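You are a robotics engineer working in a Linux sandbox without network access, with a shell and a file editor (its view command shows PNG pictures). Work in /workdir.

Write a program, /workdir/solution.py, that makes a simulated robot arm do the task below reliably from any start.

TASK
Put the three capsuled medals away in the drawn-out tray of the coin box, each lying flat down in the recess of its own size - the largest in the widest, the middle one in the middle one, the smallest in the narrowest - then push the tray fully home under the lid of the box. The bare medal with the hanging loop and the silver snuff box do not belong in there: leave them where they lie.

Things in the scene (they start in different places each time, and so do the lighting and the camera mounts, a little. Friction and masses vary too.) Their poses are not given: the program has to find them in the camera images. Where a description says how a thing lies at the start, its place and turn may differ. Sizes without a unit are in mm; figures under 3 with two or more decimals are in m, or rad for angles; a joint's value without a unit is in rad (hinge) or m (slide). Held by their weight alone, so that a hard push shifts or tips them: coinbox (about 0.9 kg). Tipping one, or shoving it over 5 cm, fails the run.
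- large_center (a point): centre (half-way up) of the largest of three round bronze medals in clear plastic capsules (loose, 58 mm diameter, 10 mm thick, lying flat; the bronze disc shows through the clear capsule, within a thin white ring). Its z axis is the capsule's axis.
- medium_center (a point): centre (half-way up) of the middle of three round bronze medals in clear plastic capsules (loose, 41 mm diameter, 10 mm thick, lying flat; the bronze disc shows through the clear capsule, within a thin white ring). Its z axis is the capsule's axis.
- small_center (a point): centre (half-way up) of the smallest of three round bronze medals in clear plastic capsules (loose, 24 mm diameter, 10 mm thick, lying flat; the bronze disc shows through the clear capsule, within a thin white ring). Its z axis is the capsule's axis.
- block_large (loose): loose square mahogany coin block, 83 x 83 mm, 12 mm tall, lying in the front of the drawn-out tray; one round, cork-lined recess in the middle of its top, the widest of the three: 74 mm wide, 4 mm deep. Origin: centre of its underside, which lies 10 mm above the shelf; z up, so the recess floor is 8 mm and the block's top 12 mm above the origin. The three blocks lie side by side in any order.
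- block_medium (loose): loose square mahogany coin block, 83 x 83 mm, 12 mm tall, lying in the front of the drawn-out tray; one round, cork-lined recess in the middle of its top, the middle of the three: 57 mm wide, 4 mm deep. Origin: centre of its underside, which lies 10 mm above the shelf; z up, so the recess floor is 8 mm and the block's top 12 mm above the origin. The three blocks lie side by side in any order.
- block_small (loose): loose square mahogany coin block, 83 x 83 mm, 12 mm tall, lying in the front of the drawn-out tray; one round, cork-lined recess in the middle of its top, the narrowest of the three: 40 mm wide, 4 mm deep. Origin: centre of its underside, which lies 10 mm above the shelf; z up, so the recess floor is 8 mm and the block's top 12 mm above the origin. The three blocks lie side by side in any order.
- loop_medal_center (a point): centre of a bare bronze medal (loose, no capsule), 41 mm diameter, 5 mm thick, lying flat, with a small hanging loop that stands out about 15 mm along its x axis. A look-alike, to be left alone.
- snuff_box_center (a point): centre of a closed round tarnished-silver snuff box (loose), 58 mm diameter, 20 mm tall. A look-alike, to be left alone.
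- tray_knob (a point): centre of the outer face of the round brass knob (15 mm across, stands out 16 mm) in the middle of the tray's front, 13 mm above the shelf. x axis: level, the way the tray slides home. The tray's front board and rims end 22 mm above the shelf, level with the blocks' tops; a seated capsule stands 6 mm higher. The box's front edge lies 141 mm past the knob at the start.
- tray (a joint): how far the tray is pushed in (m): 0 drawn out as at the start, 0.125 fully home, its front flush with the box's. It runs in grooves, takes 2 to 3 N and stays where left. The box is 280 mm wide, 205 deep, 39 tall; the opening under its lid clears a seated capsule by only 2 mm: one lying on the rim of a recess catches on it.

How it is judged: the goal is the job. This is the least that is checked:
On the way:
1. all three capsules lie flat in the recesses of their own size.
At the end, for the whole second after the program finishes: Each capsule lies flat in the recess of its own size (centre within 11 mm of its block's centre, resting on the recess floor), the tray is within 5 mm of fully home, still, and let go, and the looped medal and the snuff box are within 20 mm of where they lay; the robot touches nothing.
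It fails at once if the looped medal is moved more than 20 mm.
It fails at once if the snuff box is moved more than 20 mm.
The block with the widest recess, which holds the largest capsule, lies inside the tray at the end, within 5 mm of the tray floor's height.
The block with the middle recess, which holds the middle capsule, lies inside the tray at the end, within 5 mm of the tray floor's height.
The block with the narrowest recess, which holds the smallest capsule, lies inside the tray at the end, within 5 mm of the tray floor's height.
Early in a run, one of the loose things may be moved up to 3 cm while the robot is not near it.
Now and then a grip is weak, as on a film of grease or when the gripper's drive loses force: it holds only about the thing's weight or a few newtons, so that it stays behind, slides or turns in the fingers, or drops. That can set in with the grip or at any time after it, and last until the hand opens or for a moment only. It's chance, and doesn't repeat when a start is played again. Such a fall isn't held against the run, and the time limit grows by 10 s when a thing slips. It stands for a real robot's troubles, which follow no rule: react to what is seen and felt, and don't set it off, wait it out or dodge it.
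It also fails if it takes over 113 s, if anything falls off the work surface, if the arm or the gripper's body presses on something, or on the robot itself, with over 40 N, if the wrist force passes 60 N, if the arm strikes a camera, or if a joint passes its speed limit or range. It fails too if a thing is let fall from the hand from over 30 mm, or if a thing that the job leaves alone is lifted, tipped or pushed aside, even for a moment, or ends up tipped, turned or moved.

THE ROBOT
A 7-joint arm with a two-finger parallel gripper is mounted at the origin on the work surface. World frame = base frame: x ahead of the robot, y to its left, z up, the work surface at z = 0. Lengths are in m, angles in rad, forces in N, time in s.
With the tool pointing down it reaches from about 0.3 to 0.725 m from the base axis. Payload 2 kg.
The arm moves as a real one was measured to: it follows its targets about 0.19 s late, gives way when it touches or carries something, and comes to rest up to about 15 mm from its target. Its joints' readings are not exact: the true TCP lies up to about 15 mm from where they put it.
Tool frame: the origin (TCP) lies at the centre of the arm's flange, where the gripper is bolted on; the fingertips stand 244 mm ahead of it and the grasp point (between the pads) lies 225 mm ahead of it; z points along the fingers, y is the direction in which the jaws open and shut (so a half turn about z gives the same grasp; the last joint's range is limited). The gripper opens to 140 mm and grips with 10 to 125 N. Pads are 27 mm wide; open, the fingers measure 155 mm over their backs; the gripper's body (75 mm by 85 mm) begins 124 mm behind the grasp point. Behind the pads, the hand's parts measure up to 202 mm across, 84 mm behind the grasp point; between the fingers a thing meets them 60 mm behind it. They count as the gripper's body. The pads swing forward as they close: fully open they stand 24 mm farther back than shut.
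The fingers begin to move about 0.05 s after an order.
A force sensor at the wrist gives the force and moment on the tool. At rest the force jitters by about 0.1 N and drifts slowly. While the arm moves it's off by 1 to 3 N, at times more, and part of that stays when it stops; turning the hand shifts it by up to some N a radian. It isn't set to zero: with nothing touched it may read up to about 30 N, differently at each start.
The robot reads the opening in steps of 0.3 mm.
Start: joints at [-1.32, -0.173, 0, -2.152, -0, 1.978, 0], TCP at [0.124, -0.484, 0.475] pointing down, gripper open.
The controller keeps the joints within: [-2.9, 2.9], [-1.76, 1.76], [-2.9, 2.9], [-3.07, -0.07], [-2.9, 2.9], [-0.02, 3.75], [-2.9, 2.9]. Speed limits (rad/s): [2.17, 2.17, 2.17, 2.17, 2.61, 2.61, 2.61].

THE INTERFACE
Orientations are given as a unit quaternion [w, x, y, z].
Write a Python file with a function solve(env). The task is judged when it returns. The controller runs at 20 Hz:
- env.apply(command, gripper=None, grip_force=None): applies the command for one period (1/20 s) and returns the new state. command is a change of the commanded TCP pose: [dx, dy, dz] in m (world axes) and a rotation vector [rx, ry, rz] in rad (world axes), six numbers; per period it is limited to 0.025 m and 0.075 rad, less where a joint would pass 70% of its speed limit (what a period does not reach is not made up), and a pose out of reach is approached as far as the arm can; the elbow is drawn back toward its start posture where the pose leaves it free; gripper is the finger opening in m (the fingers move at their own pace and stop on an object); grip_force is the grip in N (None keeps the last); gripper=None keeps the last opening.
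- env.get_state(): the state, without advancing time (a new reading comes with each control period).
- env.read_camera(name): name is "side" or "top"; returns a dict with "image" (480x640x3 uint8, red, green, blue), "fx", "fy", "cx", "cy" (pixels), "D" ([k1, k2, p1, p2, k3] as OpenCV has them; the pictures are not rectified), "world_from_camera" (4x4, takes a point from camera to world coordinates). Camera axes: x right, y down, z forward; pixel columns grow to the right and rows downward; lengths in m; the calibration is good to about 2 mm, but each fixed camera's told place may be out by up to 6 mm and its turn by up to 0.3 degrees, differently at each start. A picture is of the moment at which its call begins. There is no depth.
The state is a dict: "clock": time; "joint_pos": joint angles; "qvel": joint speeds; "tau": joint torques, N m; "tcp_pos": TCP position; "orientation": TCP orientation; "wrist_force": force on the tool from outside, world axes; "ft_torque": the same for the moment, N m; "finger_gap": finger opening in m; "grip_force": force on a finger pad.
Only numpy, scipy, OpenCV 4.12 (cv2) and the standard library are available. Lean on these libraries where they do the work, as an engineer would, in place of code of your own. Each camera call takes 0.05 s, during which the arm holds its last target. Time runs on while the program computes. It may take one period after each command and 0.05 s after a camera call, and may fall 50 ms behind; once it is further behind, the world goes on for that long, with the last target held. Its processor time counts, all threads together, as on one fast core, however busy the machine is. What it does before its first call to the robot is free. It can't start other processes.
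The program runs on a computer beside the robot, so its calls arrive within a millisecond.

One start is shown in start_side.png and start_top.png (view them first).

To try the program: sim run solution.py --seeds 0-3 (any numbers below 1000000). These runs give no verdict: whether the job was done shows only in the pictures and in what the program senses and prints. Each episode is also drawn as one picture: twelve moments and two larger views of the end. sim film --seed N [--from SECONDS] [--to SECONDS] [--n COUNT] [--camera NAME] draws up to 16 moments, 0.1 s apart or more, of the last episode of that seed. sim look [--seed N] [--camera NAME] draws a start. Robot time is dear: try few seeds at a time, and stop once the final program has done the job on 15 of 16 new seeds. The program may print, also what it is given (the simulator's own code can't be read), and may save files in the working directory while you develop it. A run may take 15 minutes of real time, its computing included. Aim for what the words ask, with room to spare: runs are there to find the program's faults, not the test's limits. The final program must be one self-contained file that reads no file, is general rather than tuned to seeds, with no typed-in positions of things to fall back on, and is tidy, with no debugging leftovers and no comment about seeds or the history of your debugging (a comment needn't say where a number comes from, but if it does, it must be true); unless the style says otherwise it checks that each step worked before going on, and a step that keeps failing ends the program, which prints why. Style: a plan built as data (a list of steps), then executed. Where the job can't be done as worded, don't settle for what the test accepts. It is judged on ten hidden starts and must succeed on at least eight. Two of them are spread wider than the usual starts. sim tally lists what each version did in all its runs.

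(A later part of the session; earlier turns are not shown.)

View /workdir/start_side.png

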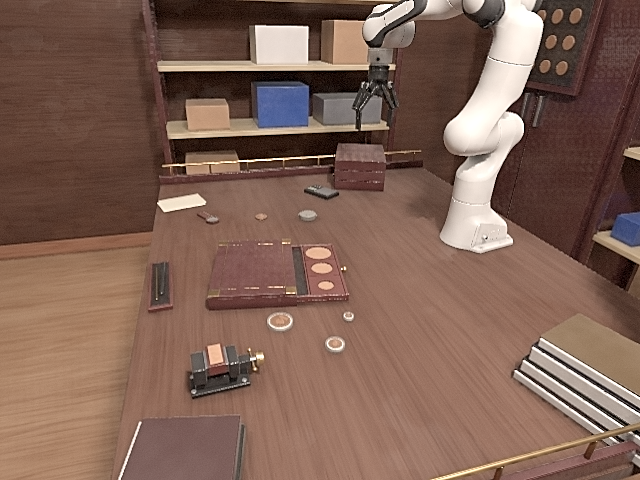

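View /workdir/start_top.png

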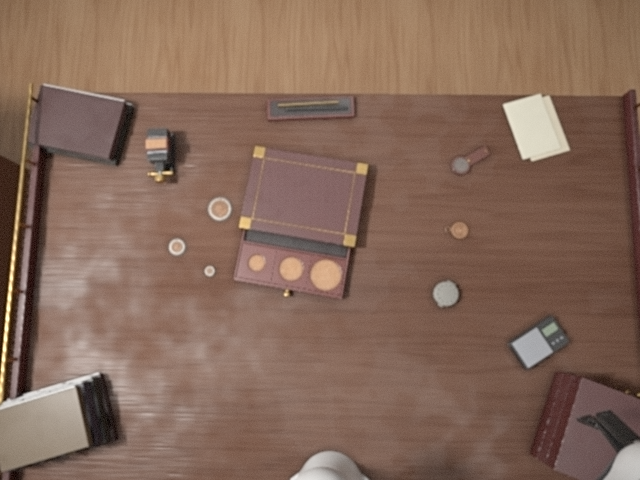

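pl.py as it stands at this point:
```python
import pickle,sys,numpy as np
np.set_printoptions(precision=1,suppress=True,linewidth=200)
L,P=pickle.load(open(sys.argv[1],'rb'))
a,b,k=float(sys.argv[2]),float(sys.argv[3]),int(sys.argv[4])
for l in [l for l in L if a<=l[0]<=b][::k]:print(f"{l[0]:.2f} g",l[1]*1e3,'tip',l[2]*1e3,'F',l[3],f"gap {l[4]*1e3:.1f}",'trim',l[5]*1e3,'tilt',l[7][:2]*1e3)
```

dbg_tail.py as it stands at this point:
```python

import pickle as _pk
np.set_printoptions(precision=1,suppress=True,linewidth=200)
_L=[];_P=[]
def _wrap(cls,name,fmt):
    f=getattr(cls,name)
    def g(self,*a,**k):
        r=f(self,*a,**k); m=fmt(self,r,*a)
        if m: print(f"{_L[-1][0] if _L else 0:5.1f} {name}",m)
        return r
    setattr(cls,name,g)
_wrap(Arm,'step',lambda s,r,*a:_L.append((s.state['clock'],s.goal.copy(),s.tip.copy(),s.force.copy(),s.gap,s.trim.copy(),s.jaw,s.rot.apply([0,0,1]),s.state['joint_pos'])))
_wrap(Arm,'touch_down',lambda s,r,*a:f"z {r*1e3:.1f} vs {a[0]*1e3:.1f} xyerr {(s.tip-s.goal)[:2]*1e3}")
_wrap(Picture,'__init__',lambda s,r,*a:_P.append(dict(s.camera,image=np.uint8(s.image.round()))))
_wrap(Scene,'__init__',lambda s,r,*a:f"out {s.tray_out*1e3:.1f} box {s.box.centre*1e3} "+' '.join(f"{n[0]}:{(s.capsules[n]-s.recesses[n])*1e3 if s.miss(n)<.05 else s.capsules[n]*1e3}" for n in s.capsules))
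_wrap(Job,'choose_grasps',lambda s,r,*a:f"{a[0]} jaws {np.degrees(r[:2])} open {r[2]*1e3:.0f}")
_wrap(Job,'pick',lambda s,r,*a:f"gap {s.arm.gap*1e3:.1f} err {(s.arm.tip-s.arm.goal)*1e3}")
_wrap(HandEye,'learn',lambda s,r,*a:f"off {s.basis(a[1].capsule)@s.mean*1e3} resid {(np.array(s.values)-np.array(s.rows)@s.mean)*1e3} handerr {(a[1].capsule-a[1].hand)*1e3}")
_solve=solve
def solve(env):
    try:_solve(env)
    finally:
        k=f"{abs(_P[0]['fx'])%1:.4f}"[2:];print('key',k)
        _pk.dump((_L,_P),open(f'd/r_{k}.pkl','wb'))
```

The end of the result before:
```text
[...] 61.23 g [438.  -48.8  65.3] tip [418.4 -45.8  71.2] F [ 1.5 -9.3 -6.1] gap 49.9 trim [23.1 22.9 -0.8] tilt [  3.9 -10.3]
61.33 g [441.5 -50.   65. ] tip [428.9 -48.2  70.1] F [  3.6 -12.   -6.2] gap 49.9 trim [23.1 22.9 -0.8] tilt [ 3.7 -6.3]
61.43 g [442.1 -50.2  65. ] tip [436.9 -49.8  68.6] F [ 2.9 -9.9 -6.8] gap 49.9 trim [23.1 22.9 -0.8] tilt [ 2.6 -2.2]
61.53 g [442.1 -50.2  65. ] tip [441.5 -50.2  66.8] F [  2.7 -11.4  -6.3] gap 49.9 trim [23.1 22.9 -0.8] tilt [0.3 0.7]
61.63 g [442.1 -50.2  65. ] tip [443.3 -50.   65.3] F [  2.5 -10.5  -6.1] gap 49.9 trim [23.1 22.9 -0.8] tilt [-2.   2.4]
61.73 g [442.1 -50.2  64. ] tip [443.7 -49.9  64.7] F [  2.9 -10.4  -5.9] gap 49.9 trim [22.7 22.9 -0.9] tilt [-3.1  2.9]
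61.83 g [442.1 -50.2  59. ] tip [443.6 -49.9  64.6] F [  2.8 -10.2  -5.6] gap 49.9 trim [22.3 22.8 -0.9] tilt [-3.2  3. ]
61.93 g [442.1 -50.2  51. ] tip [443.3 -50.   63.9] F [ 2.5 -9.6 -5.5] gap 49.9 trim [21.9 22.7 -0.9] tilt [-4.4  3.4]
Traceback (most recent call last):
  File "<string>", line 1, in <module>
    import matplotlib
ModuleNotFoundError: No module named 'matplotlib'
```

```bash
cd /workdir; sed -i "s/abs(_P\[0\]\['fx'\])%1/abs(_P[0]['world_from_camera'][0,3]*100)%1/" dbg_tail.py; python3 pl.py d/r_7417.pkl 34.6 36.8 2;echo; python3 pl.py d/r_7417.pkl 63.4 70 3; python3 - <<'E'
import pickle,numpy as np,cv2
np.set_printoptions(precision=2,suppress=True)
L,P=pickle.load(open('d/r_7417.pkl','rb'))
q=np.array([l[8] for l in L]);t=np.array([l[0] for l in L]);v=np.abs(np.diff(q,axis=0))/np.diff(t)[:,None]/[2.17,2.17,2.17,2.17,2.61,2.61,2.61]
for i in np.where(v.max(1)>.55)[0][::2]:print(t[i],v[i])
cv2.imwrite('m0.png',np.vstack([np.hstack([cv2.resize(p['image'][190:330,250:430,::-1],None,fx=4,fy=4,interpolation=cv2.INTER_CUBIC) for p in P[i:i+3]]) for i in (0,3)]))
E
```

View /workdir/m0.png

```text
34.62 g [685.2 206.9  -3.1] tip [683.1 205.6   9.6] F [ -0.  -10.2  -4.7] gap 92.9 trim [25.6 28.2  0.5] tilt [-5.7 -5.8]
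34.73 g [685.2 206.9  -5.7] tip [684.4 205.9   3.3] F [ -0.3 -10.5  -6.5] gap 92.9 trim [26.1 28.6  0.5] tilt [-6.1 -6.7]
34.83 g [685.2 206.9  -7.5] tip [685.6 206.1  -1.2] F [ -0.3 -10.1  -6.6] gap 92.9 trim [26.3 28.8  0.5] tilt [-6.2 -7.6]
34.92 g [685.2 206.9  -9.3] tip [686.6 206.4  -3.8] F [  0.1 -10.1  -6.4] gap 92.9 trim [26.1 29.   0.5] tilt [-5.9 -8.5]
35.02 g [685.2 206.9  -4.5] tip [687.5 206.7  -4.2] F [ -0.2 -10.5  -5.5] gap 92.9 trim [25.9 29.1  0.5] tilt [-4.2 -9.1]
35.12 g [685.2 206.9   5.8] tip [688.  206.9  -4. ] F [-0.5 -9.9 -6.4] gap 92.9 trim [25.9 29.1  0.5] tilt [-3.  -9.5]
35.23 g [685.2 206.9   5.8] tip [691.3 208.2  -1. ] F [ -1.5 -10.4  -5.5] gap 92.9 trim [25.9 29.1  0.5] tilt [ 3.4 -7.6]
35.33 g [685.2 206.9   5.8] tip [694.8 209.4   2.3] F [  0.5 -10.   -5.9] gap 92.9 trim [24.8 28.8  1.2] tilt [10.3 -5.1]
35.42 g [685.2 206.9   5.8] tip [696.1 209.9   3.6] F [ 0.  -9.7 -5.6] gap 92.9 trim [22.5 28.1  2.1] tilt [13.  -4.2]
35.52 g [685.2 206.9   5.8] tip [696.3 210.    3.9] F [ -0.4 -10.   -5.9] gap 92.9 trim [20.3 27.2  2.7] tilt [13.4 -4.1]
35.62 g [685.2 206.9   5.8] tip [696.4 210.    4.4] F [ -0.6 -10.2  -6. ] gap 92.9 trim [18.1 26.4  3.2] tilt [14. -4.]
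35.73 g [685.2 206.9   5.8] tip [696.2 209.8   4.9] F [ -0.5 -10.   -5.9] gap 92.9 trim [15.8 25.5  3.5] tilt [14. -4.]
35.83 g [685.2 206.9   5.8] tip [694.6 209.2   5.3] F [-0.2 -9.3 -5.9] gap 92.9 trim [13.6 24.7  3.8] tilt [12.3 -4.6]
35.92 g [685.2 206.9   5.8] tip [692.  208.3   5.7] F [-0.7 -9.5 -5.1] gap 92.9 trim [11.3 24.1  3.9] tilt [ 9.4 -5.6]
36.02 g [685.2 206.9   5.8] tip [689.1 207.2   6.1] F [ -0.7 -10.1  -6.3] gap 92.9 trim [ 9.6 23.8  3.9] tilt [ 6.  -6.8]
36.12 g [685.2 206.9   5.8] tip [686.  206.4   6.5] F [ -0.4 -10.3  -6. ] gap 92.9 trim [ 8.8 23.8  3.7] tilt [ 2.7 -8. ]
36.23 g [685.2 206.9   5.8] tip [683.5 205.8   6.9] F [-0.5 -9.8 -6.5] gap 83.1 trim [ 8.8 23.8  3.7] tilt [ 0.1 -8.9]
36.33 g [685.2 206.9   5.8] tip [682.  205.5   7.2] F [ -0.4 -10.   -6. ] gap 58.1 trim [ 8.8 23.8  3.7] tilt [-1.1 -9.4]
36.42 g [685.2 206.9   5.8] tip [682.  205.6   8. ] F [  1.1 -10.1  -5.9] gap 37.9 trim [ 8.8 23.8  3.7] tilt [ 0.1 -9.1]
36.52 g [685.2 206.9   5.8] tip [681.6 205.5   8.6] F [-0.3 -9.8 -6.5] gap 37.9 trim [ 8.8 23.8  3.7] tilt [ 0.2 -9. ]
36.62 g [685.2 206.9   6.6] tip [680.8 205.1   7.8] F [-0.9 -9.9 -4.9] gap 37.9 trim [ 8.8 23.8  3.7] tilt [-1.3 -9.6]
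36.73 g [685.2 206.9  15.5] tip [680.8 205.1   7.9] F [-0.1 -9.6 -6.6] gap 37.9 trim [ 8.8 23.8  3.7] tilt [-1.2 -9.5]

63.43 g [442.1 -50.2  -3.9] tip [442.4 -50.4   2.3] F [  2.6 -10.3  -6.3] gap 49.9 trim [18.5 24.2 -0.9] tilt [-9.2  4.9]
63.58 g [442.1 -50.2   0.6] tip [442.5 -50.4   0.7] F [ -0.3 -10.5   1.2] gap 49.9 trim [18.4 24.2 -0.9] tilt [-8.9  4.4]
63.73 g [442.1 -50.2   7.6] tip [442.7 -50.4   1. ] F [  3.  -10.6  -5.9] gap 49.9 trim [18.4 24.2 -0.9] tilt [-8.2  3.8]
63.88 g [442.1 -50.2   7.6] tip [443.4 -50.4   2. ] F [  2.9 -10.3  -6.1] gap 49.9 trim [18.2 24.3 -0. ] tilt [-6.1  3.2]
64.03 g [442.1 -50.2   7.6] tip [444.  -50.5   2.8] F [  3.  -10.2  -6.3] gap 49.9 trim [17.6 24.3  2.2] tilt [-4.4  2.7]
64.18 g [442.1 -50.2   7.6] tip [445.1 -50.7   4.4] F [  2.6 -10.3  -5.8] gap 49.9 trim [16.6 24.5  4.1] tilt [-1.   1.9]
64.33 g [442.1 -50.2   7.6] tip [446.6 -51.    6.4] F [  2.3 -10.6  -6. ] gap 49.9 trim [15.1 24.7  5.2] tilt [3.4 0.9]
64.48 g [442.1 -50.2   7.6] tip [447.7 -51.1   8. ] F [  2.7 -10.7  -5.2] gap 49.9 trim [13.1 25.1  5.5] tilt [6.9 0.2]
64.63 g [442.1 -50.2   7.6] tip [446.7 -51.    8.5] F [  3.5 -10.2  -5.6] gap 49.9 trim [10.8 25.4  5.2] tilt [ 7.3 -0.2]
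64.78 g [442.1 -50.2   7.6] tip [444.1 -50.7   8.2] F [  2.7 -10.5  -5.5] gap 49.9 trim [10.1 25.5  5.1] tilt [ 5.4 -0.3]
64.93 g [443.6 -49.9   7.6] tip [442.3 -50.5   8.2] F [  2.8 -10.2  -6. ] gap 49.9 trim [10.  25.6  5. ] tilt [ 4.3 -0.5]
65.08 g [449.4 -48.6   7.6] tip [442.2 -50.2   8.3] F [  2.9 -10.6  -5.9] gap 49.9 trim [10.  25.6  4.7] tilt [ 4.5 -0.6]
65.23 g [459.2 -46.4   7.6] tip [443.  -48.9   8.7] F [  2.5 -10.3  -6.5] gap 49.9 trim [10.6 25.7  4.4] tilt [ 5.4 -0.7]
65.38 g [469.4 -44.2   7.6] tip [449.9 -46.6  11.9] F [  2.4 -10.7  -6.6] gap 49.9 trim [12.2 25.8  3.6] tilt [15.  -1.6]
65.53 g [479.7 -41.9   7.6] tip [461.3 -43.9  14.8] F [ 1.4 -9.5 -6.7] gap 49.9 trim [13.9 25.8  1.3] tilt [24.3 -1.5]
65.68 g [489.9 -39.6   7.6] tip [471.5 -41.3  14. ] F [  1.8 -10.1  -4.7] gap 49.9 trim [15.5 25.7 -1.7] tilt [23.  -0.2]
65.83 g [500.2 -37.3   7.6] tip [480.4 -39.5  11.2] F [ -0.6 -10.7  -3.9] gap 49.9 trim [17.1 25.6 -4. ] tilt [17.9  1.8]
65.98 g [510.4 -35.1   7.6] tip [491.5 -36.9   9. ] F [  0.8 -12.1  -4.2] gap 49.9 trim [18.8 25.5 -5.1] tilt [16.7  3. ]
66.13 g [520.7 -32.8   7.6] tip [503.6 -34.2   7.4] F [  0.1 -11.   -4.7] gap 49.9 trim [20.5 25.4 -5.4] tilt [16.7  4. ]
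66.28 g [530.9 -30.5   7.6] tip [515.6 -31.6   6.9] F [-0.3 -9.  -4.4] gap 49.9 trim [21.8 25.2 -5.3] tilt [16.1  5. ]
66.43 g [541.2 -28.3   7.6] tip [527.1 -29.2   6.9] F [  1.8 -10.   -4.5] gap 49.9 trim [22.7 24.9 -4.9] tilt [15.3  5.9]
66.58 g [550.6 -26.2   7.6] tip [538.1 -26.9   6.9] F [  0.8 -10.3  -3.8] gap 49.9 trim [23.5 24.6 -4.6] tilt [14.3  6.7]
66.73 g [556.6 -24.8   7.6] tip [548.5 -24.7   6.9] F [ 0.9 -9.8 -4.2] gap 49.9 trim [24.1 24.4 -4.3] tilt [13.7  7.5]
66.88 g [560.4 -24.    7.6] tip [556.9 -23.    6.8] F [  1.1 -10.6  -4.8] gap 49.9 trim [24.3 24.  -3.9] tilt [13.8  8. ]
67.03 g [562.7 -23.5   7.6] tip [562.3 -22.    6.5] F [  0.9 -10.3  -4.4] gap 49.9 trim [24.2 23.6 -3.6] tilt [13.5  8.2]
67.18 g [564.9 -23.    7.6] tip [565.2 -21.7   6.2] F [ 1.4 -9.6 -4.7] gap 49.9 trim [23.7 23.2 -3. ] tilt [12.7  8. ]
67.33 g [567.1 -22.5   7.6] tip [566.8 -21.5   6.2] F [  0.8 -10.1  -5.3] gap 49.9 trim [23.2 22.9 -2.4] tilt [11.6  7.7]
67.48 g [569.3 -22.    7.6] tip [568.  -21.2   6.2] F [ 0.8 -9.8 -5.5] gap 49.9 trim [22.9 22.6 -1.8] tilt [10.5  7.4]
67.63 g [571.5 -21.5   7.6] tip [569.3 -21.    6.2] F [ 0.2 -9.6 -6.2] gap 49.9 trim [22.8 22.3 -1.2] tilt [9.5 7.1]
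67.78 g [573.7 -21.    7.6] tip [570.8 -20.7   6.3] F [ 1.1 -9.5 -6.2] gap 49.9 trim [22.8 22.1 -0.6] tilt [8.5 6.8]
67.93 g [575.9 -20.5   7.6] tip [572.6 -20.3   6.3] F [ 1.  -9.8 -6.2] gap 49.9 trim [23.  22.  -0.1] tilt [7.6 6.6]
68.08 g [578.1 -20.1   7.6] tip [574.6 -20.    6.3] F [ 1.3 -9.5 -6.1] gap 49.9 trim [23.2 21.8  0.5] tilt [6.7 6.3]
68.23 g [580.3 -19.6   7.6] tip [576.9 -19.9   6.6] F [ 1.2 -9.5 -6.5] gap 49.9 trim [23.5 21.7  1. ] tilt [6.5 6. ]
68.38 g [582.5 -19.1   7.6] tip [579.4 -19.9   7. ] F [ 1.1 -9.3 -7.1] gap 49.9 trim [23.7 21.7  1.4] tilt [6.4 5.6]
68.53 g [584.7 -18.6   7.6] tip [581.8 -19.8   7.4] F [ 1.  -9.9 -7. ] gap 49.9 trim [23.9 21.8  1.6] tilt [6.4 5.3]
68.68 g [586.9 -18.1   7.6] tip [584.2 -19.4   7.5] F [  0.9 -10.2  -7. ] gap 49.9 trim [24.  22.   1.7] tilt [6.3 5.1]
68.83 g [589.1 -17.6   7.6] tip [586.5 -18.9   7.5] F [  0.6 -10.2  -6.9] gap 49.9 trim [24.2 22.1  1.7] tilt [6.2 4.9]
68.98 g [591.3 -17.1   7.6] tip [588.7 -18.4   7.5] F [ -0.3 -10.2  -5.8] gap 49.9 trim [24.2 22.3  1.8] tilt [6.  4.7]
69.13 g [592.7 -16.8   7.6] tip [589.7 -18.5   7.6] F [ -0.2 -10.6  -6.5] gap 49.9 trim [24.3 22.4  1.8] tilt [3.1 4.3]
69.28 g [585.2 -18.7   8.7] tip [591.  -18.5   7.6] F [  0.5 -10.5  -6.4] gap 49.9 trim [24.3 22.4  1.8] tilt [2.7 3.9]
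69.43 g [567.8 -23.1  11.2] tip [590.9 -18.9   7.4] F [  2.4 -10.4  -5.7] gap 49.9 trim [24.3 22.4  1.8] tilt [2.4 3.6]
69.58 g [564.9 -23.9  11.6] tip [585.6 -23.1   7.4] F [  1.8 -11.2  -6.7] gap 49.9 trim [24.3 22.4  1.8] tilt [-2.1  1.2]
69.73 g [564.9 -23.9  21.3] tip [579.1 -25.9   8.8] F [  2.4 -10.2  -5.8] gap 49.9 trim [24.3 22.4  1.8] tilt [-5.9 -0.4]
69.88 g [564.9 -23.9  47.2] tip [580.  -26.1  15.1] F [  2.2 -10.5  -7.3] gap 49.9 trim [24.3 22.4  1.8] tilt [ 2.3 -1.1]
3.4667 [0.27 0.55 0.4  0.35 0.6  0.04 0.5 ]
3.5667 [0.13 0.58 0.2  0.31 0.66 0.   0.51]
3.6667 [0.13 0.59 0.06 0.34 0.66 0.   0.47]
3.7667 [0.38 0.57 0.27 0.4  0.42 0.08 0.3 ]
32.525 [0.03 0.42 0.05 0.58 0.04 0.15 0.28]
32.625 [0.03 0.42 0.04 0.62 0.05 0.18 0.28]
32.725 [0.03 0.41 0.04 0.63 0.04 0.19 0.26]
37.775 [0.03 0.35 0.04 0.55 0.01 0.15 0.19]
37.875 [0.03 0.37 0.03 0.56 0.   0.14 0.2 ]
47.1333 [0.13 0.41 0.01 0.56 0.05 0.14 0.4 ]
47.2333 [0.15 0.4  0.05 0.59 0.04 0.17 0.36]
47.3333 [0.15 0.38 0.06 0.56 0.02 0.16 0.29]
```

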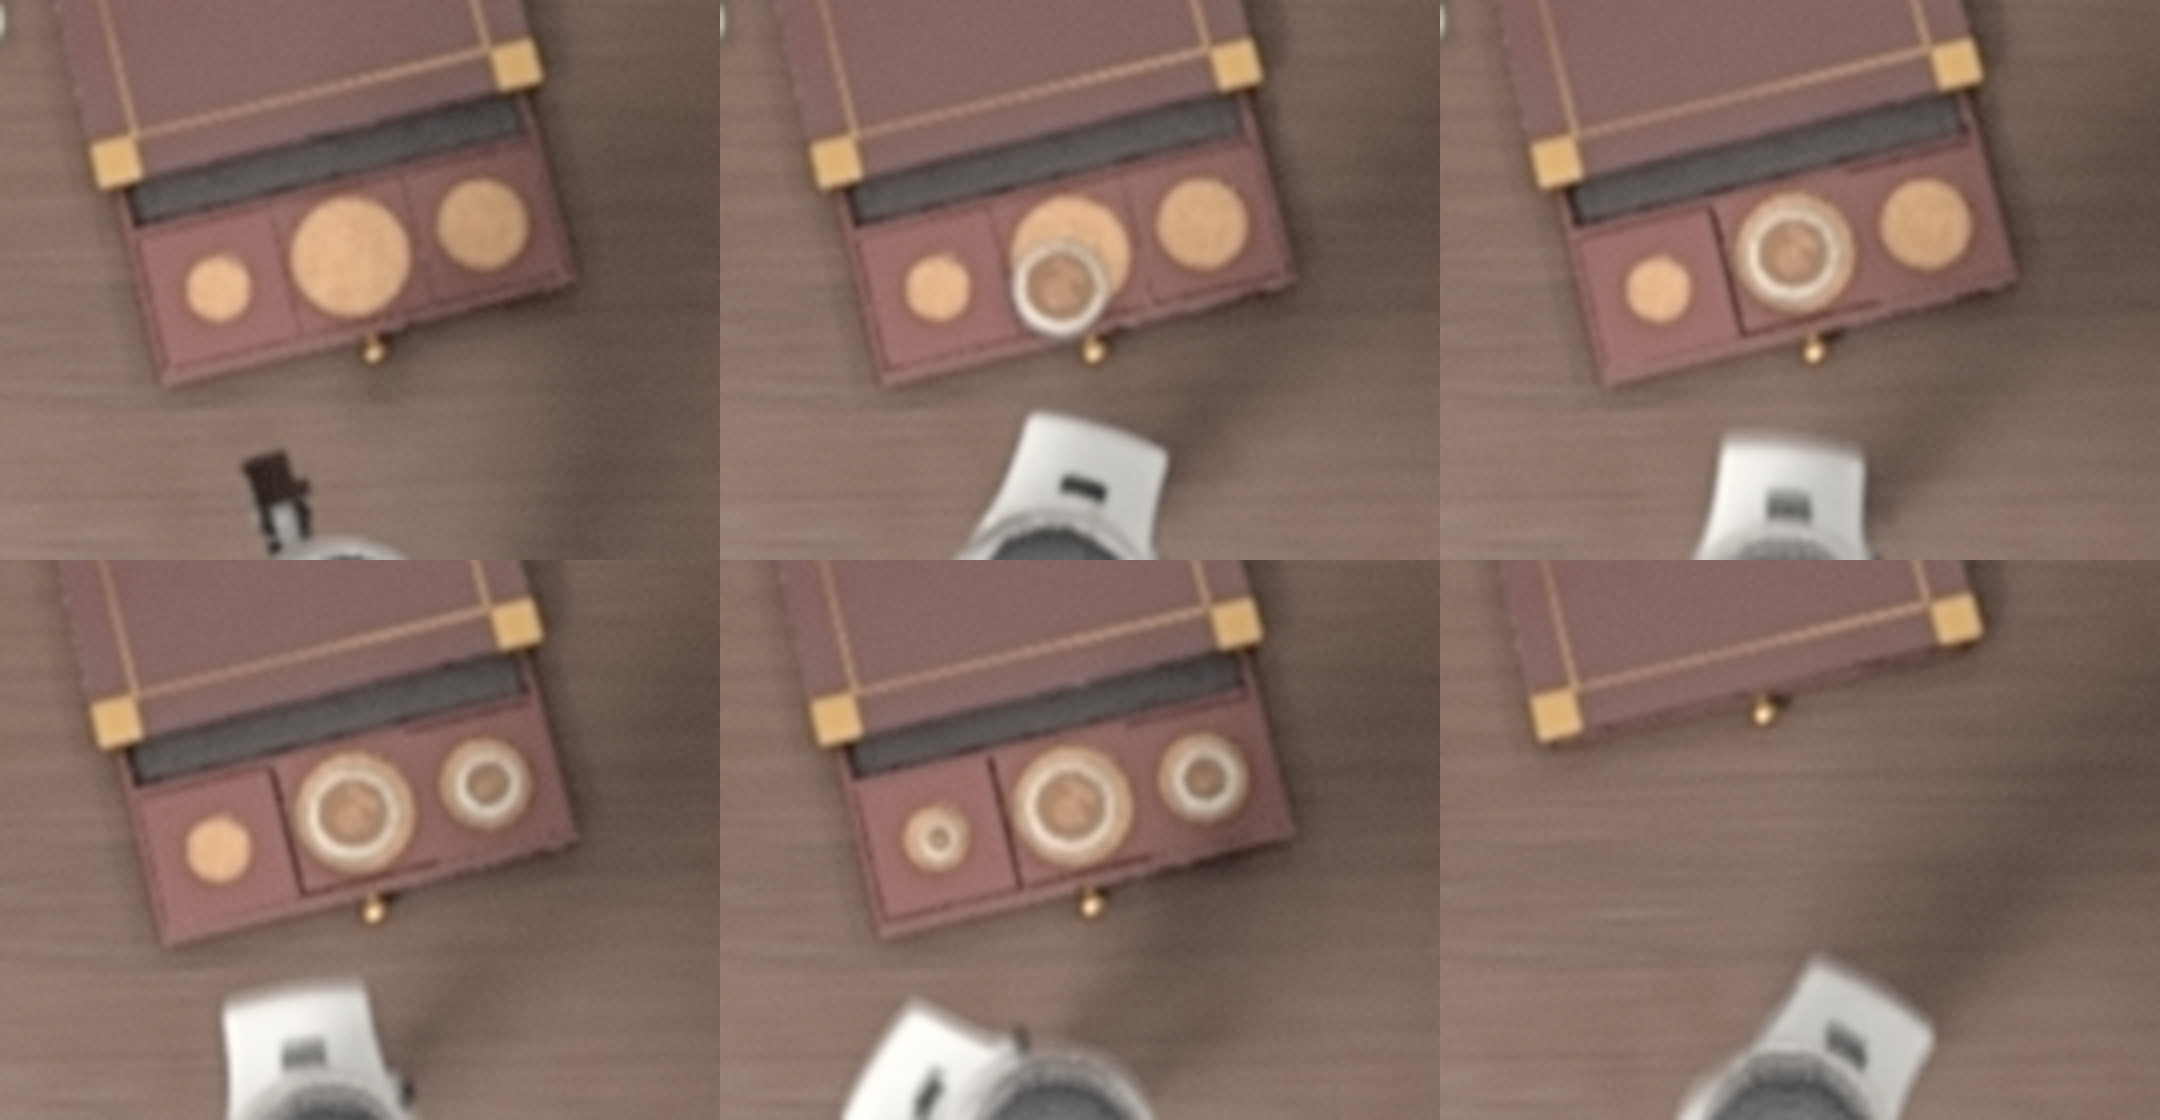

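```bash
cd /workdir; python3 - <<'E'
import pickle,numpy as np,cv2
np.set_printoptions(precision=2,suppress=True,linewidth=200)
L,P=pickle.load(open('d/r_7417.pkl','rb'))
for i in range(0,125,2):
    l=L[i];print(round(l[0],2),(l[1]*1e3).round(),((l[2]-L[max(i-4,0)][1])*1e3).round(),round(l[6],2),l[8],l[7][:2]*10)
E
```

```text
0.05 [ 124. -484.  232.] [ 0. -0.  0.] -2.89 [-1.32 -0.17  0.   -2.15  0.    1.98  0.  ] [ 0.   -0.02]
0.15 [ 125. -483.  231.] [ 0. -0.  0.] -2.89 [-1.32 -0.17  0.   -2.15  0.    1.98 -0.  ] [ 0.   -0.02]
0.25 [ 128. -473.  228.] [ 0. -0. -0.] -2.89 [-1.32 -0.17  0.   -2.15  0.    1.98  0.  ] [ 0.   -0.02]
0.35 [ 137. -450.  221.] [ 1. -1. -1.] -2.89 [-1.32 -0.17  0.   -2.15  0.    1.98 -0.  ] [-0.01  0.  ]
0.45 [ 148. -420.  211.] [ 1. -1. -2.] -2.89 [-1.32 -0.19  0.01 -2.18  0.    1.98  0.01] [-0.05  0.1 ]
0.55 [ 159. -387.  201.] [ 1. -4. -3.] -2.89 [-1.31 -0.22  0.03 -2.23  0.    1.98  0.03] [-0.12  0.23]
0.65 [ 171. -355.  190.] [ 3. -6. -3.] -2.89 [-1.29 -0.27  0.05 -2.3   0.01  2.    0.06] [-0.16  0.32]
0.75 [ 183. -323.  180.] [ 6. -6. -2.] -2.89 [-1.26 -0.33  0.08 -2.39  0.03  2.01  0.11] [-0.2   0.36]
0.85 [ 195. -291.  169.] [ 9. -3. -2.] -2.89 [-1.23 -0.4   0.12 -2.48  0.05  2.03  0.15] [-0.23  0.38]
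0.95 [ 206. -258.  159.] [ 9.  0. -1.] -2.89 [-1.19 -0.48  0.15 -2.56  0.07  2.04  0.2 ] [-0.26  0.39]
1.05 [ 218. -226.  148.] [ 9.  2. -1.] -2.89 [-1.15 -0.55  0.18 -2.64  0.1   2.05  0.25] [-0.28  0.38]
1.15 [ 230. -194.  138.] [ 8.  4. -1.] -2.89 [-1.1  -0.61  0.22 -2.71  0.14  2.06  0.3 ] [-0.31  0.38]
1.25 [ 241. -161.  127.] [ 7.  6. -1.] -2.89 [-1.04 -0.67  0.26 -2.77  0.18  2.06  0.36] [-0.32  0.37]
1.35 [ 253. -129.  117.] [ 7.  7. -1.] -2.89 [-0.98 -0.72  0.31 -2.83  0.23  2.07  0.43] [-0.33  0.35]
1.45 [265. -97. 106.] [ 6.  8. -1.] -2.89 [-0.91 -0.76  0.36 -2.87  0.29  2.08  0.5 ] [-0.33  0.32]
1.55 [277. -65.  96.] [ 5.  9. -0.] -2.89 [-0.84 -0.79  0.42 -2.9   0.35  2.09  0.57] [-0.32  0.26]
1.65 [288. -34.  86.] [ 5.  9. -0.] -2.89 [-0.77 -0.81  0.49 -2.93  0.41  2.11  0.65] [-0.28  0.19]
1.75 [296. -12.  79.] [4. 7. 1.] -2.89 [-0.7  -0.81  0.56 -2.94  0.48  2.13  0.72] [-0.23  0.11]
1.85 [299.  -2.  76.] [1. 3. 3.] -2.89 [-0.65 -0.8   0.63 -2.94  0.53  2.16  0.79] [-0.16 -0.  ]
1.95 [300.   0.  75.] [-2. -1.  4.] -2.89 [-0.61 -0.79  0.67 -2.94  0.56  2.18  0.85] [-0.13 -0.09]
2.05 [300.   0.  75.] [-4. -3.  4.] -2.89 [-0.59 -0.78  0.69 -2.94  0.57  2.19  0.87] [-0.13 -0.11]
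2.57 [300.   0.  75.] [-5. -2.  1.] -2.89 [-0.59 -0.77  0.7  -2.94  0.58  2.2   0.87] [-0.16 -0.05]
2.67 [303.   5.  75.] [-5. -2.  1.] -2.89 [-0.59 -0.77  0.7  -2.94  0.58  2.2   0.87] [-0.16 -0.04]
2.77 [314.  19.  74.] [-4. -2.  1.] -2.87 [-0.59 -0.76  0.7  -2.94  0.58  2.21  0.87] [-0.14 -0.04]
2.87 [331.  44.  73.] [-3. -3.  1.] -2.85 [-0.59 -0.76  0.71 -2.94  0.58  2.22  0.88] [-0.1  -0.07]
2.97 [352.  73.  72.] [-3. -7.  2.] -2.82 [-0.59 -0.73  0.75 -2.91  0.59  2.23  0.91] [-0.04 -0.18]
3.07 [373. 102.  72.] [ -3. -12.   4.] -2.8 [-0.59 -0.69  0.81 -2.86  0.59  2.26  0.95] [ 0.05 -0.3 ]
3.17 [394. 131.  70.] [ -3. -12.   5.] -2.77 [-0.59 -0.62  0.87 -2.8   0.58  2.29  1.01] [ 0.16 -0.35]
3.27 [415. 160.  70.] [ -4. -10.   6.] -2.74 [-0.6  -0.54  0.93 -2.73  0.53  2.32  1.1 ] [ 0.2  -0.45]
3.37 [436. 189.  68.] [ -7. -11.   6.] -2.71 [-0.62 -0.44  1.   -2.65  0.44  2.35  1.19] [ 0.21 -0.59]
3.47 [456. 218.  68.] [-10. -16.   4.] -2.69 [-0.67 -0.33  1.08 -2.57  0.31  2.38  1.31] [ 0.19 -0.81]
3.57 [477. 247.  67.] [-16. -24.   2.] -2.66 [-0.72 -0.21  1.16 -2.5   0.15  2.38  1.44] [ 0.16 -0.97]
3.67 [495. 272.  66.] [-19. -34.   5.] -2.64 [-0.74 -0.09  1.19 -2.43 -0.03  2.38  1.57] [ 0.28 -0.97]
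3.77 [505. 286.  65.] [-15. -37.  14.] -2.62 [-0.69  0.04  1.16 -2.35 -0.19  2.38  1.69] [ 0.55 -0.73]
3.87 [508. 291.  65.] [-14. -35.  19.] -2.62 [-0.61  0.16  1.1  -2.27 -0.28  2.36  1.75] [ 0.56 -0.34]
3.97 [509. 291.  65.] [-16. -31.  15.] -2.62 [-0.53  0.24  1.04 -2.21 -0.32  2.34  1.78] [ 0.36 -0.04]
4.07 [509. 291.  65.] [-18. -26.   7.] -2.62 [-0.48  0.29  1.   -2.18 -0.33  2.33  1.79] [0.14 0.14]
4.17 [509. 291.  65.] [-19. -24.  -0.] -2.62 [-0.45  0.31  0.96 -2.17 -0.33  2.33  1.79] [-0.    0.18]
4.27 [509. 291.  65.] [-19. -25.  -4.] -2.62 [-0.42  0.31  0.93 -2.17 -0.33  2.33  1.79] [-0.04  0.13]
4.37 [509. 291.  65.] [-17. -24.  -5.] -2.62 [-0.39  0.31  0.9  -2.16 -0.33  2.33  1.79] [-0.01  0.08]
4.47 [509. 291.  65.] [-14. -21.  -5.] -2.62 [-0.35  0.31  0.87 -2.15 -0.33  2.33  1.79] [0.02 0.06]
4.57 [509. 291.  65.] [-11. -18.  -4.] -2.62 [-0.32  0.31  0.84 -2.14 -0.32  2.33  1.79] [0.05 0.07]
4.67 [509. 291.  65.] [ -9. -16.  -3.] -2.62 [-0.29  0.31  0.81 -2.12 -0.31  2.33  1.78] [0.06 0.07]
4.77 [509. 291.  65.] [ -6. -13.  -2.] -2.62 [-0.25  0.31  0.78 -2.11 -0.3   2.32  1.78] [0.07 0.06]
4.87 [509. 291.  65.] [ -4. -11.  -1.] -2.62 [-0.22  0.31  0.75 -2.1  -0.29  2.32  1.78] [0.07 0.05]
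4.97 [509. 291.  65.] [-1. -9.  0.] -2.62 [-0.19  0.31  0.73 -2.09 -0.28  2.32  1.77] [0.08 0.05]
5.07 [509. 291.  65.] [ 0. -7.  1.] -2.62 [-0.16  0.31  0.7  -2.08 -0.27  2.31  1.77] [0.08 0.04]
5.17 [509. 291.  65.] [ 1. -5.  1.] -2.62 [-0.14  0.31  0.67 -2.07 -0.26  2.31  1.77] [0.08 0.04]
5.27 [509. 291.  65.] [ 1. -2.  0.] -2.62 [-0.11  0.31  0.65 -2.07 -0.26  2.31  1.76] [0.08 0.04]
5.37 [509. 291.  62.] [ 1. -0. -0.] -2.62 [-0.08  0.31  0.63 -2.06 -0.25  2.31  1.76] [0.07 0.04]
5.47 [509. 291.  55.] [ 1.  1. -2.] -2.62 [-0.06  0.31  0.6  -2.06 -0.24  2.31  1.76] [0.04 0.02]
5.57 [509. 291.  47.] [-0. -0. -1.] -2.62 [-0.03  0.31  0.58 -2.06 -0.24  2.31  1.75] [ 0.02 -0.02]
5.67 [509. 291.  39.] [-1. -2.  3.] -2.62 [-0.01  0.31  0.55 -2.06 -0.23  2.31  1.75] [ 0.   -0.09]
5.77 [509. 291.  31.] [-2. -4.  7.] -2.62 [ 0.01  0.32  0.53 -2.06 -0.23  2.31  1.75] [-0.04 -0.16]
5.87 [509. 291.  23.] [-2. -5.  9.] -2.62 [ 0.04  0.33  0.5  -2.06 -0.23  2.32  1.75] [-0.06 -0.19]
5.97 [509. 291.  16.] [-3. -4.  9.] -2.62 [ 0.06  0.34  0.48 -2.06 -0.23  2.34  1.75] [-0.08 -0.19]
6.07 [509. 291.  11.] [-3. -3.  8.] -2.62 [ 0.08  0.35  0.46 -2.07 -0.23  2.35  1.75] [-0.09 -0.18]
6.17 [509. 291.   8.] [-3. -2.  8.] -2.62 [ 0.1   0.37  0.43 -2.07 -0.23  2.37  1.75] [-0.11 -0.18]
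6.27 [509. 291.   6.] [-3. -2.  7.] -2.62 [ 0.12  0.38  0.41 -2.07 -0.23  2.38  1.75] [-0.12 -0.19]
6.37 [509. 291.   4.] [-3. -2.  6.] -2.62 [ 0.14  0.38  0.4  -2.07 -0.23  2.39  1.75] [-0.12 -0.2 ]
6.47 [509. 291.   2.] [-3. -2.  6.] -2.62 [ 0.15  0.38  0.38 -2.07 -0.22  2.39  1.75] [-0.12 -0.2 ]
6.57 [509. 291.   1.] [-2. -2.  6.] -2.62 [ 0.17  0.38  0.37 -2.07 -0.22  2.39  1.74] [-0.11 -0.21]
6.67 [509. 291.  -1.] [-2. -3.  7.] -2.62 [ 0.18  0.38  0.35 -2.07 -0.21  2.4   1.74] [-0.1  -0.21]
```

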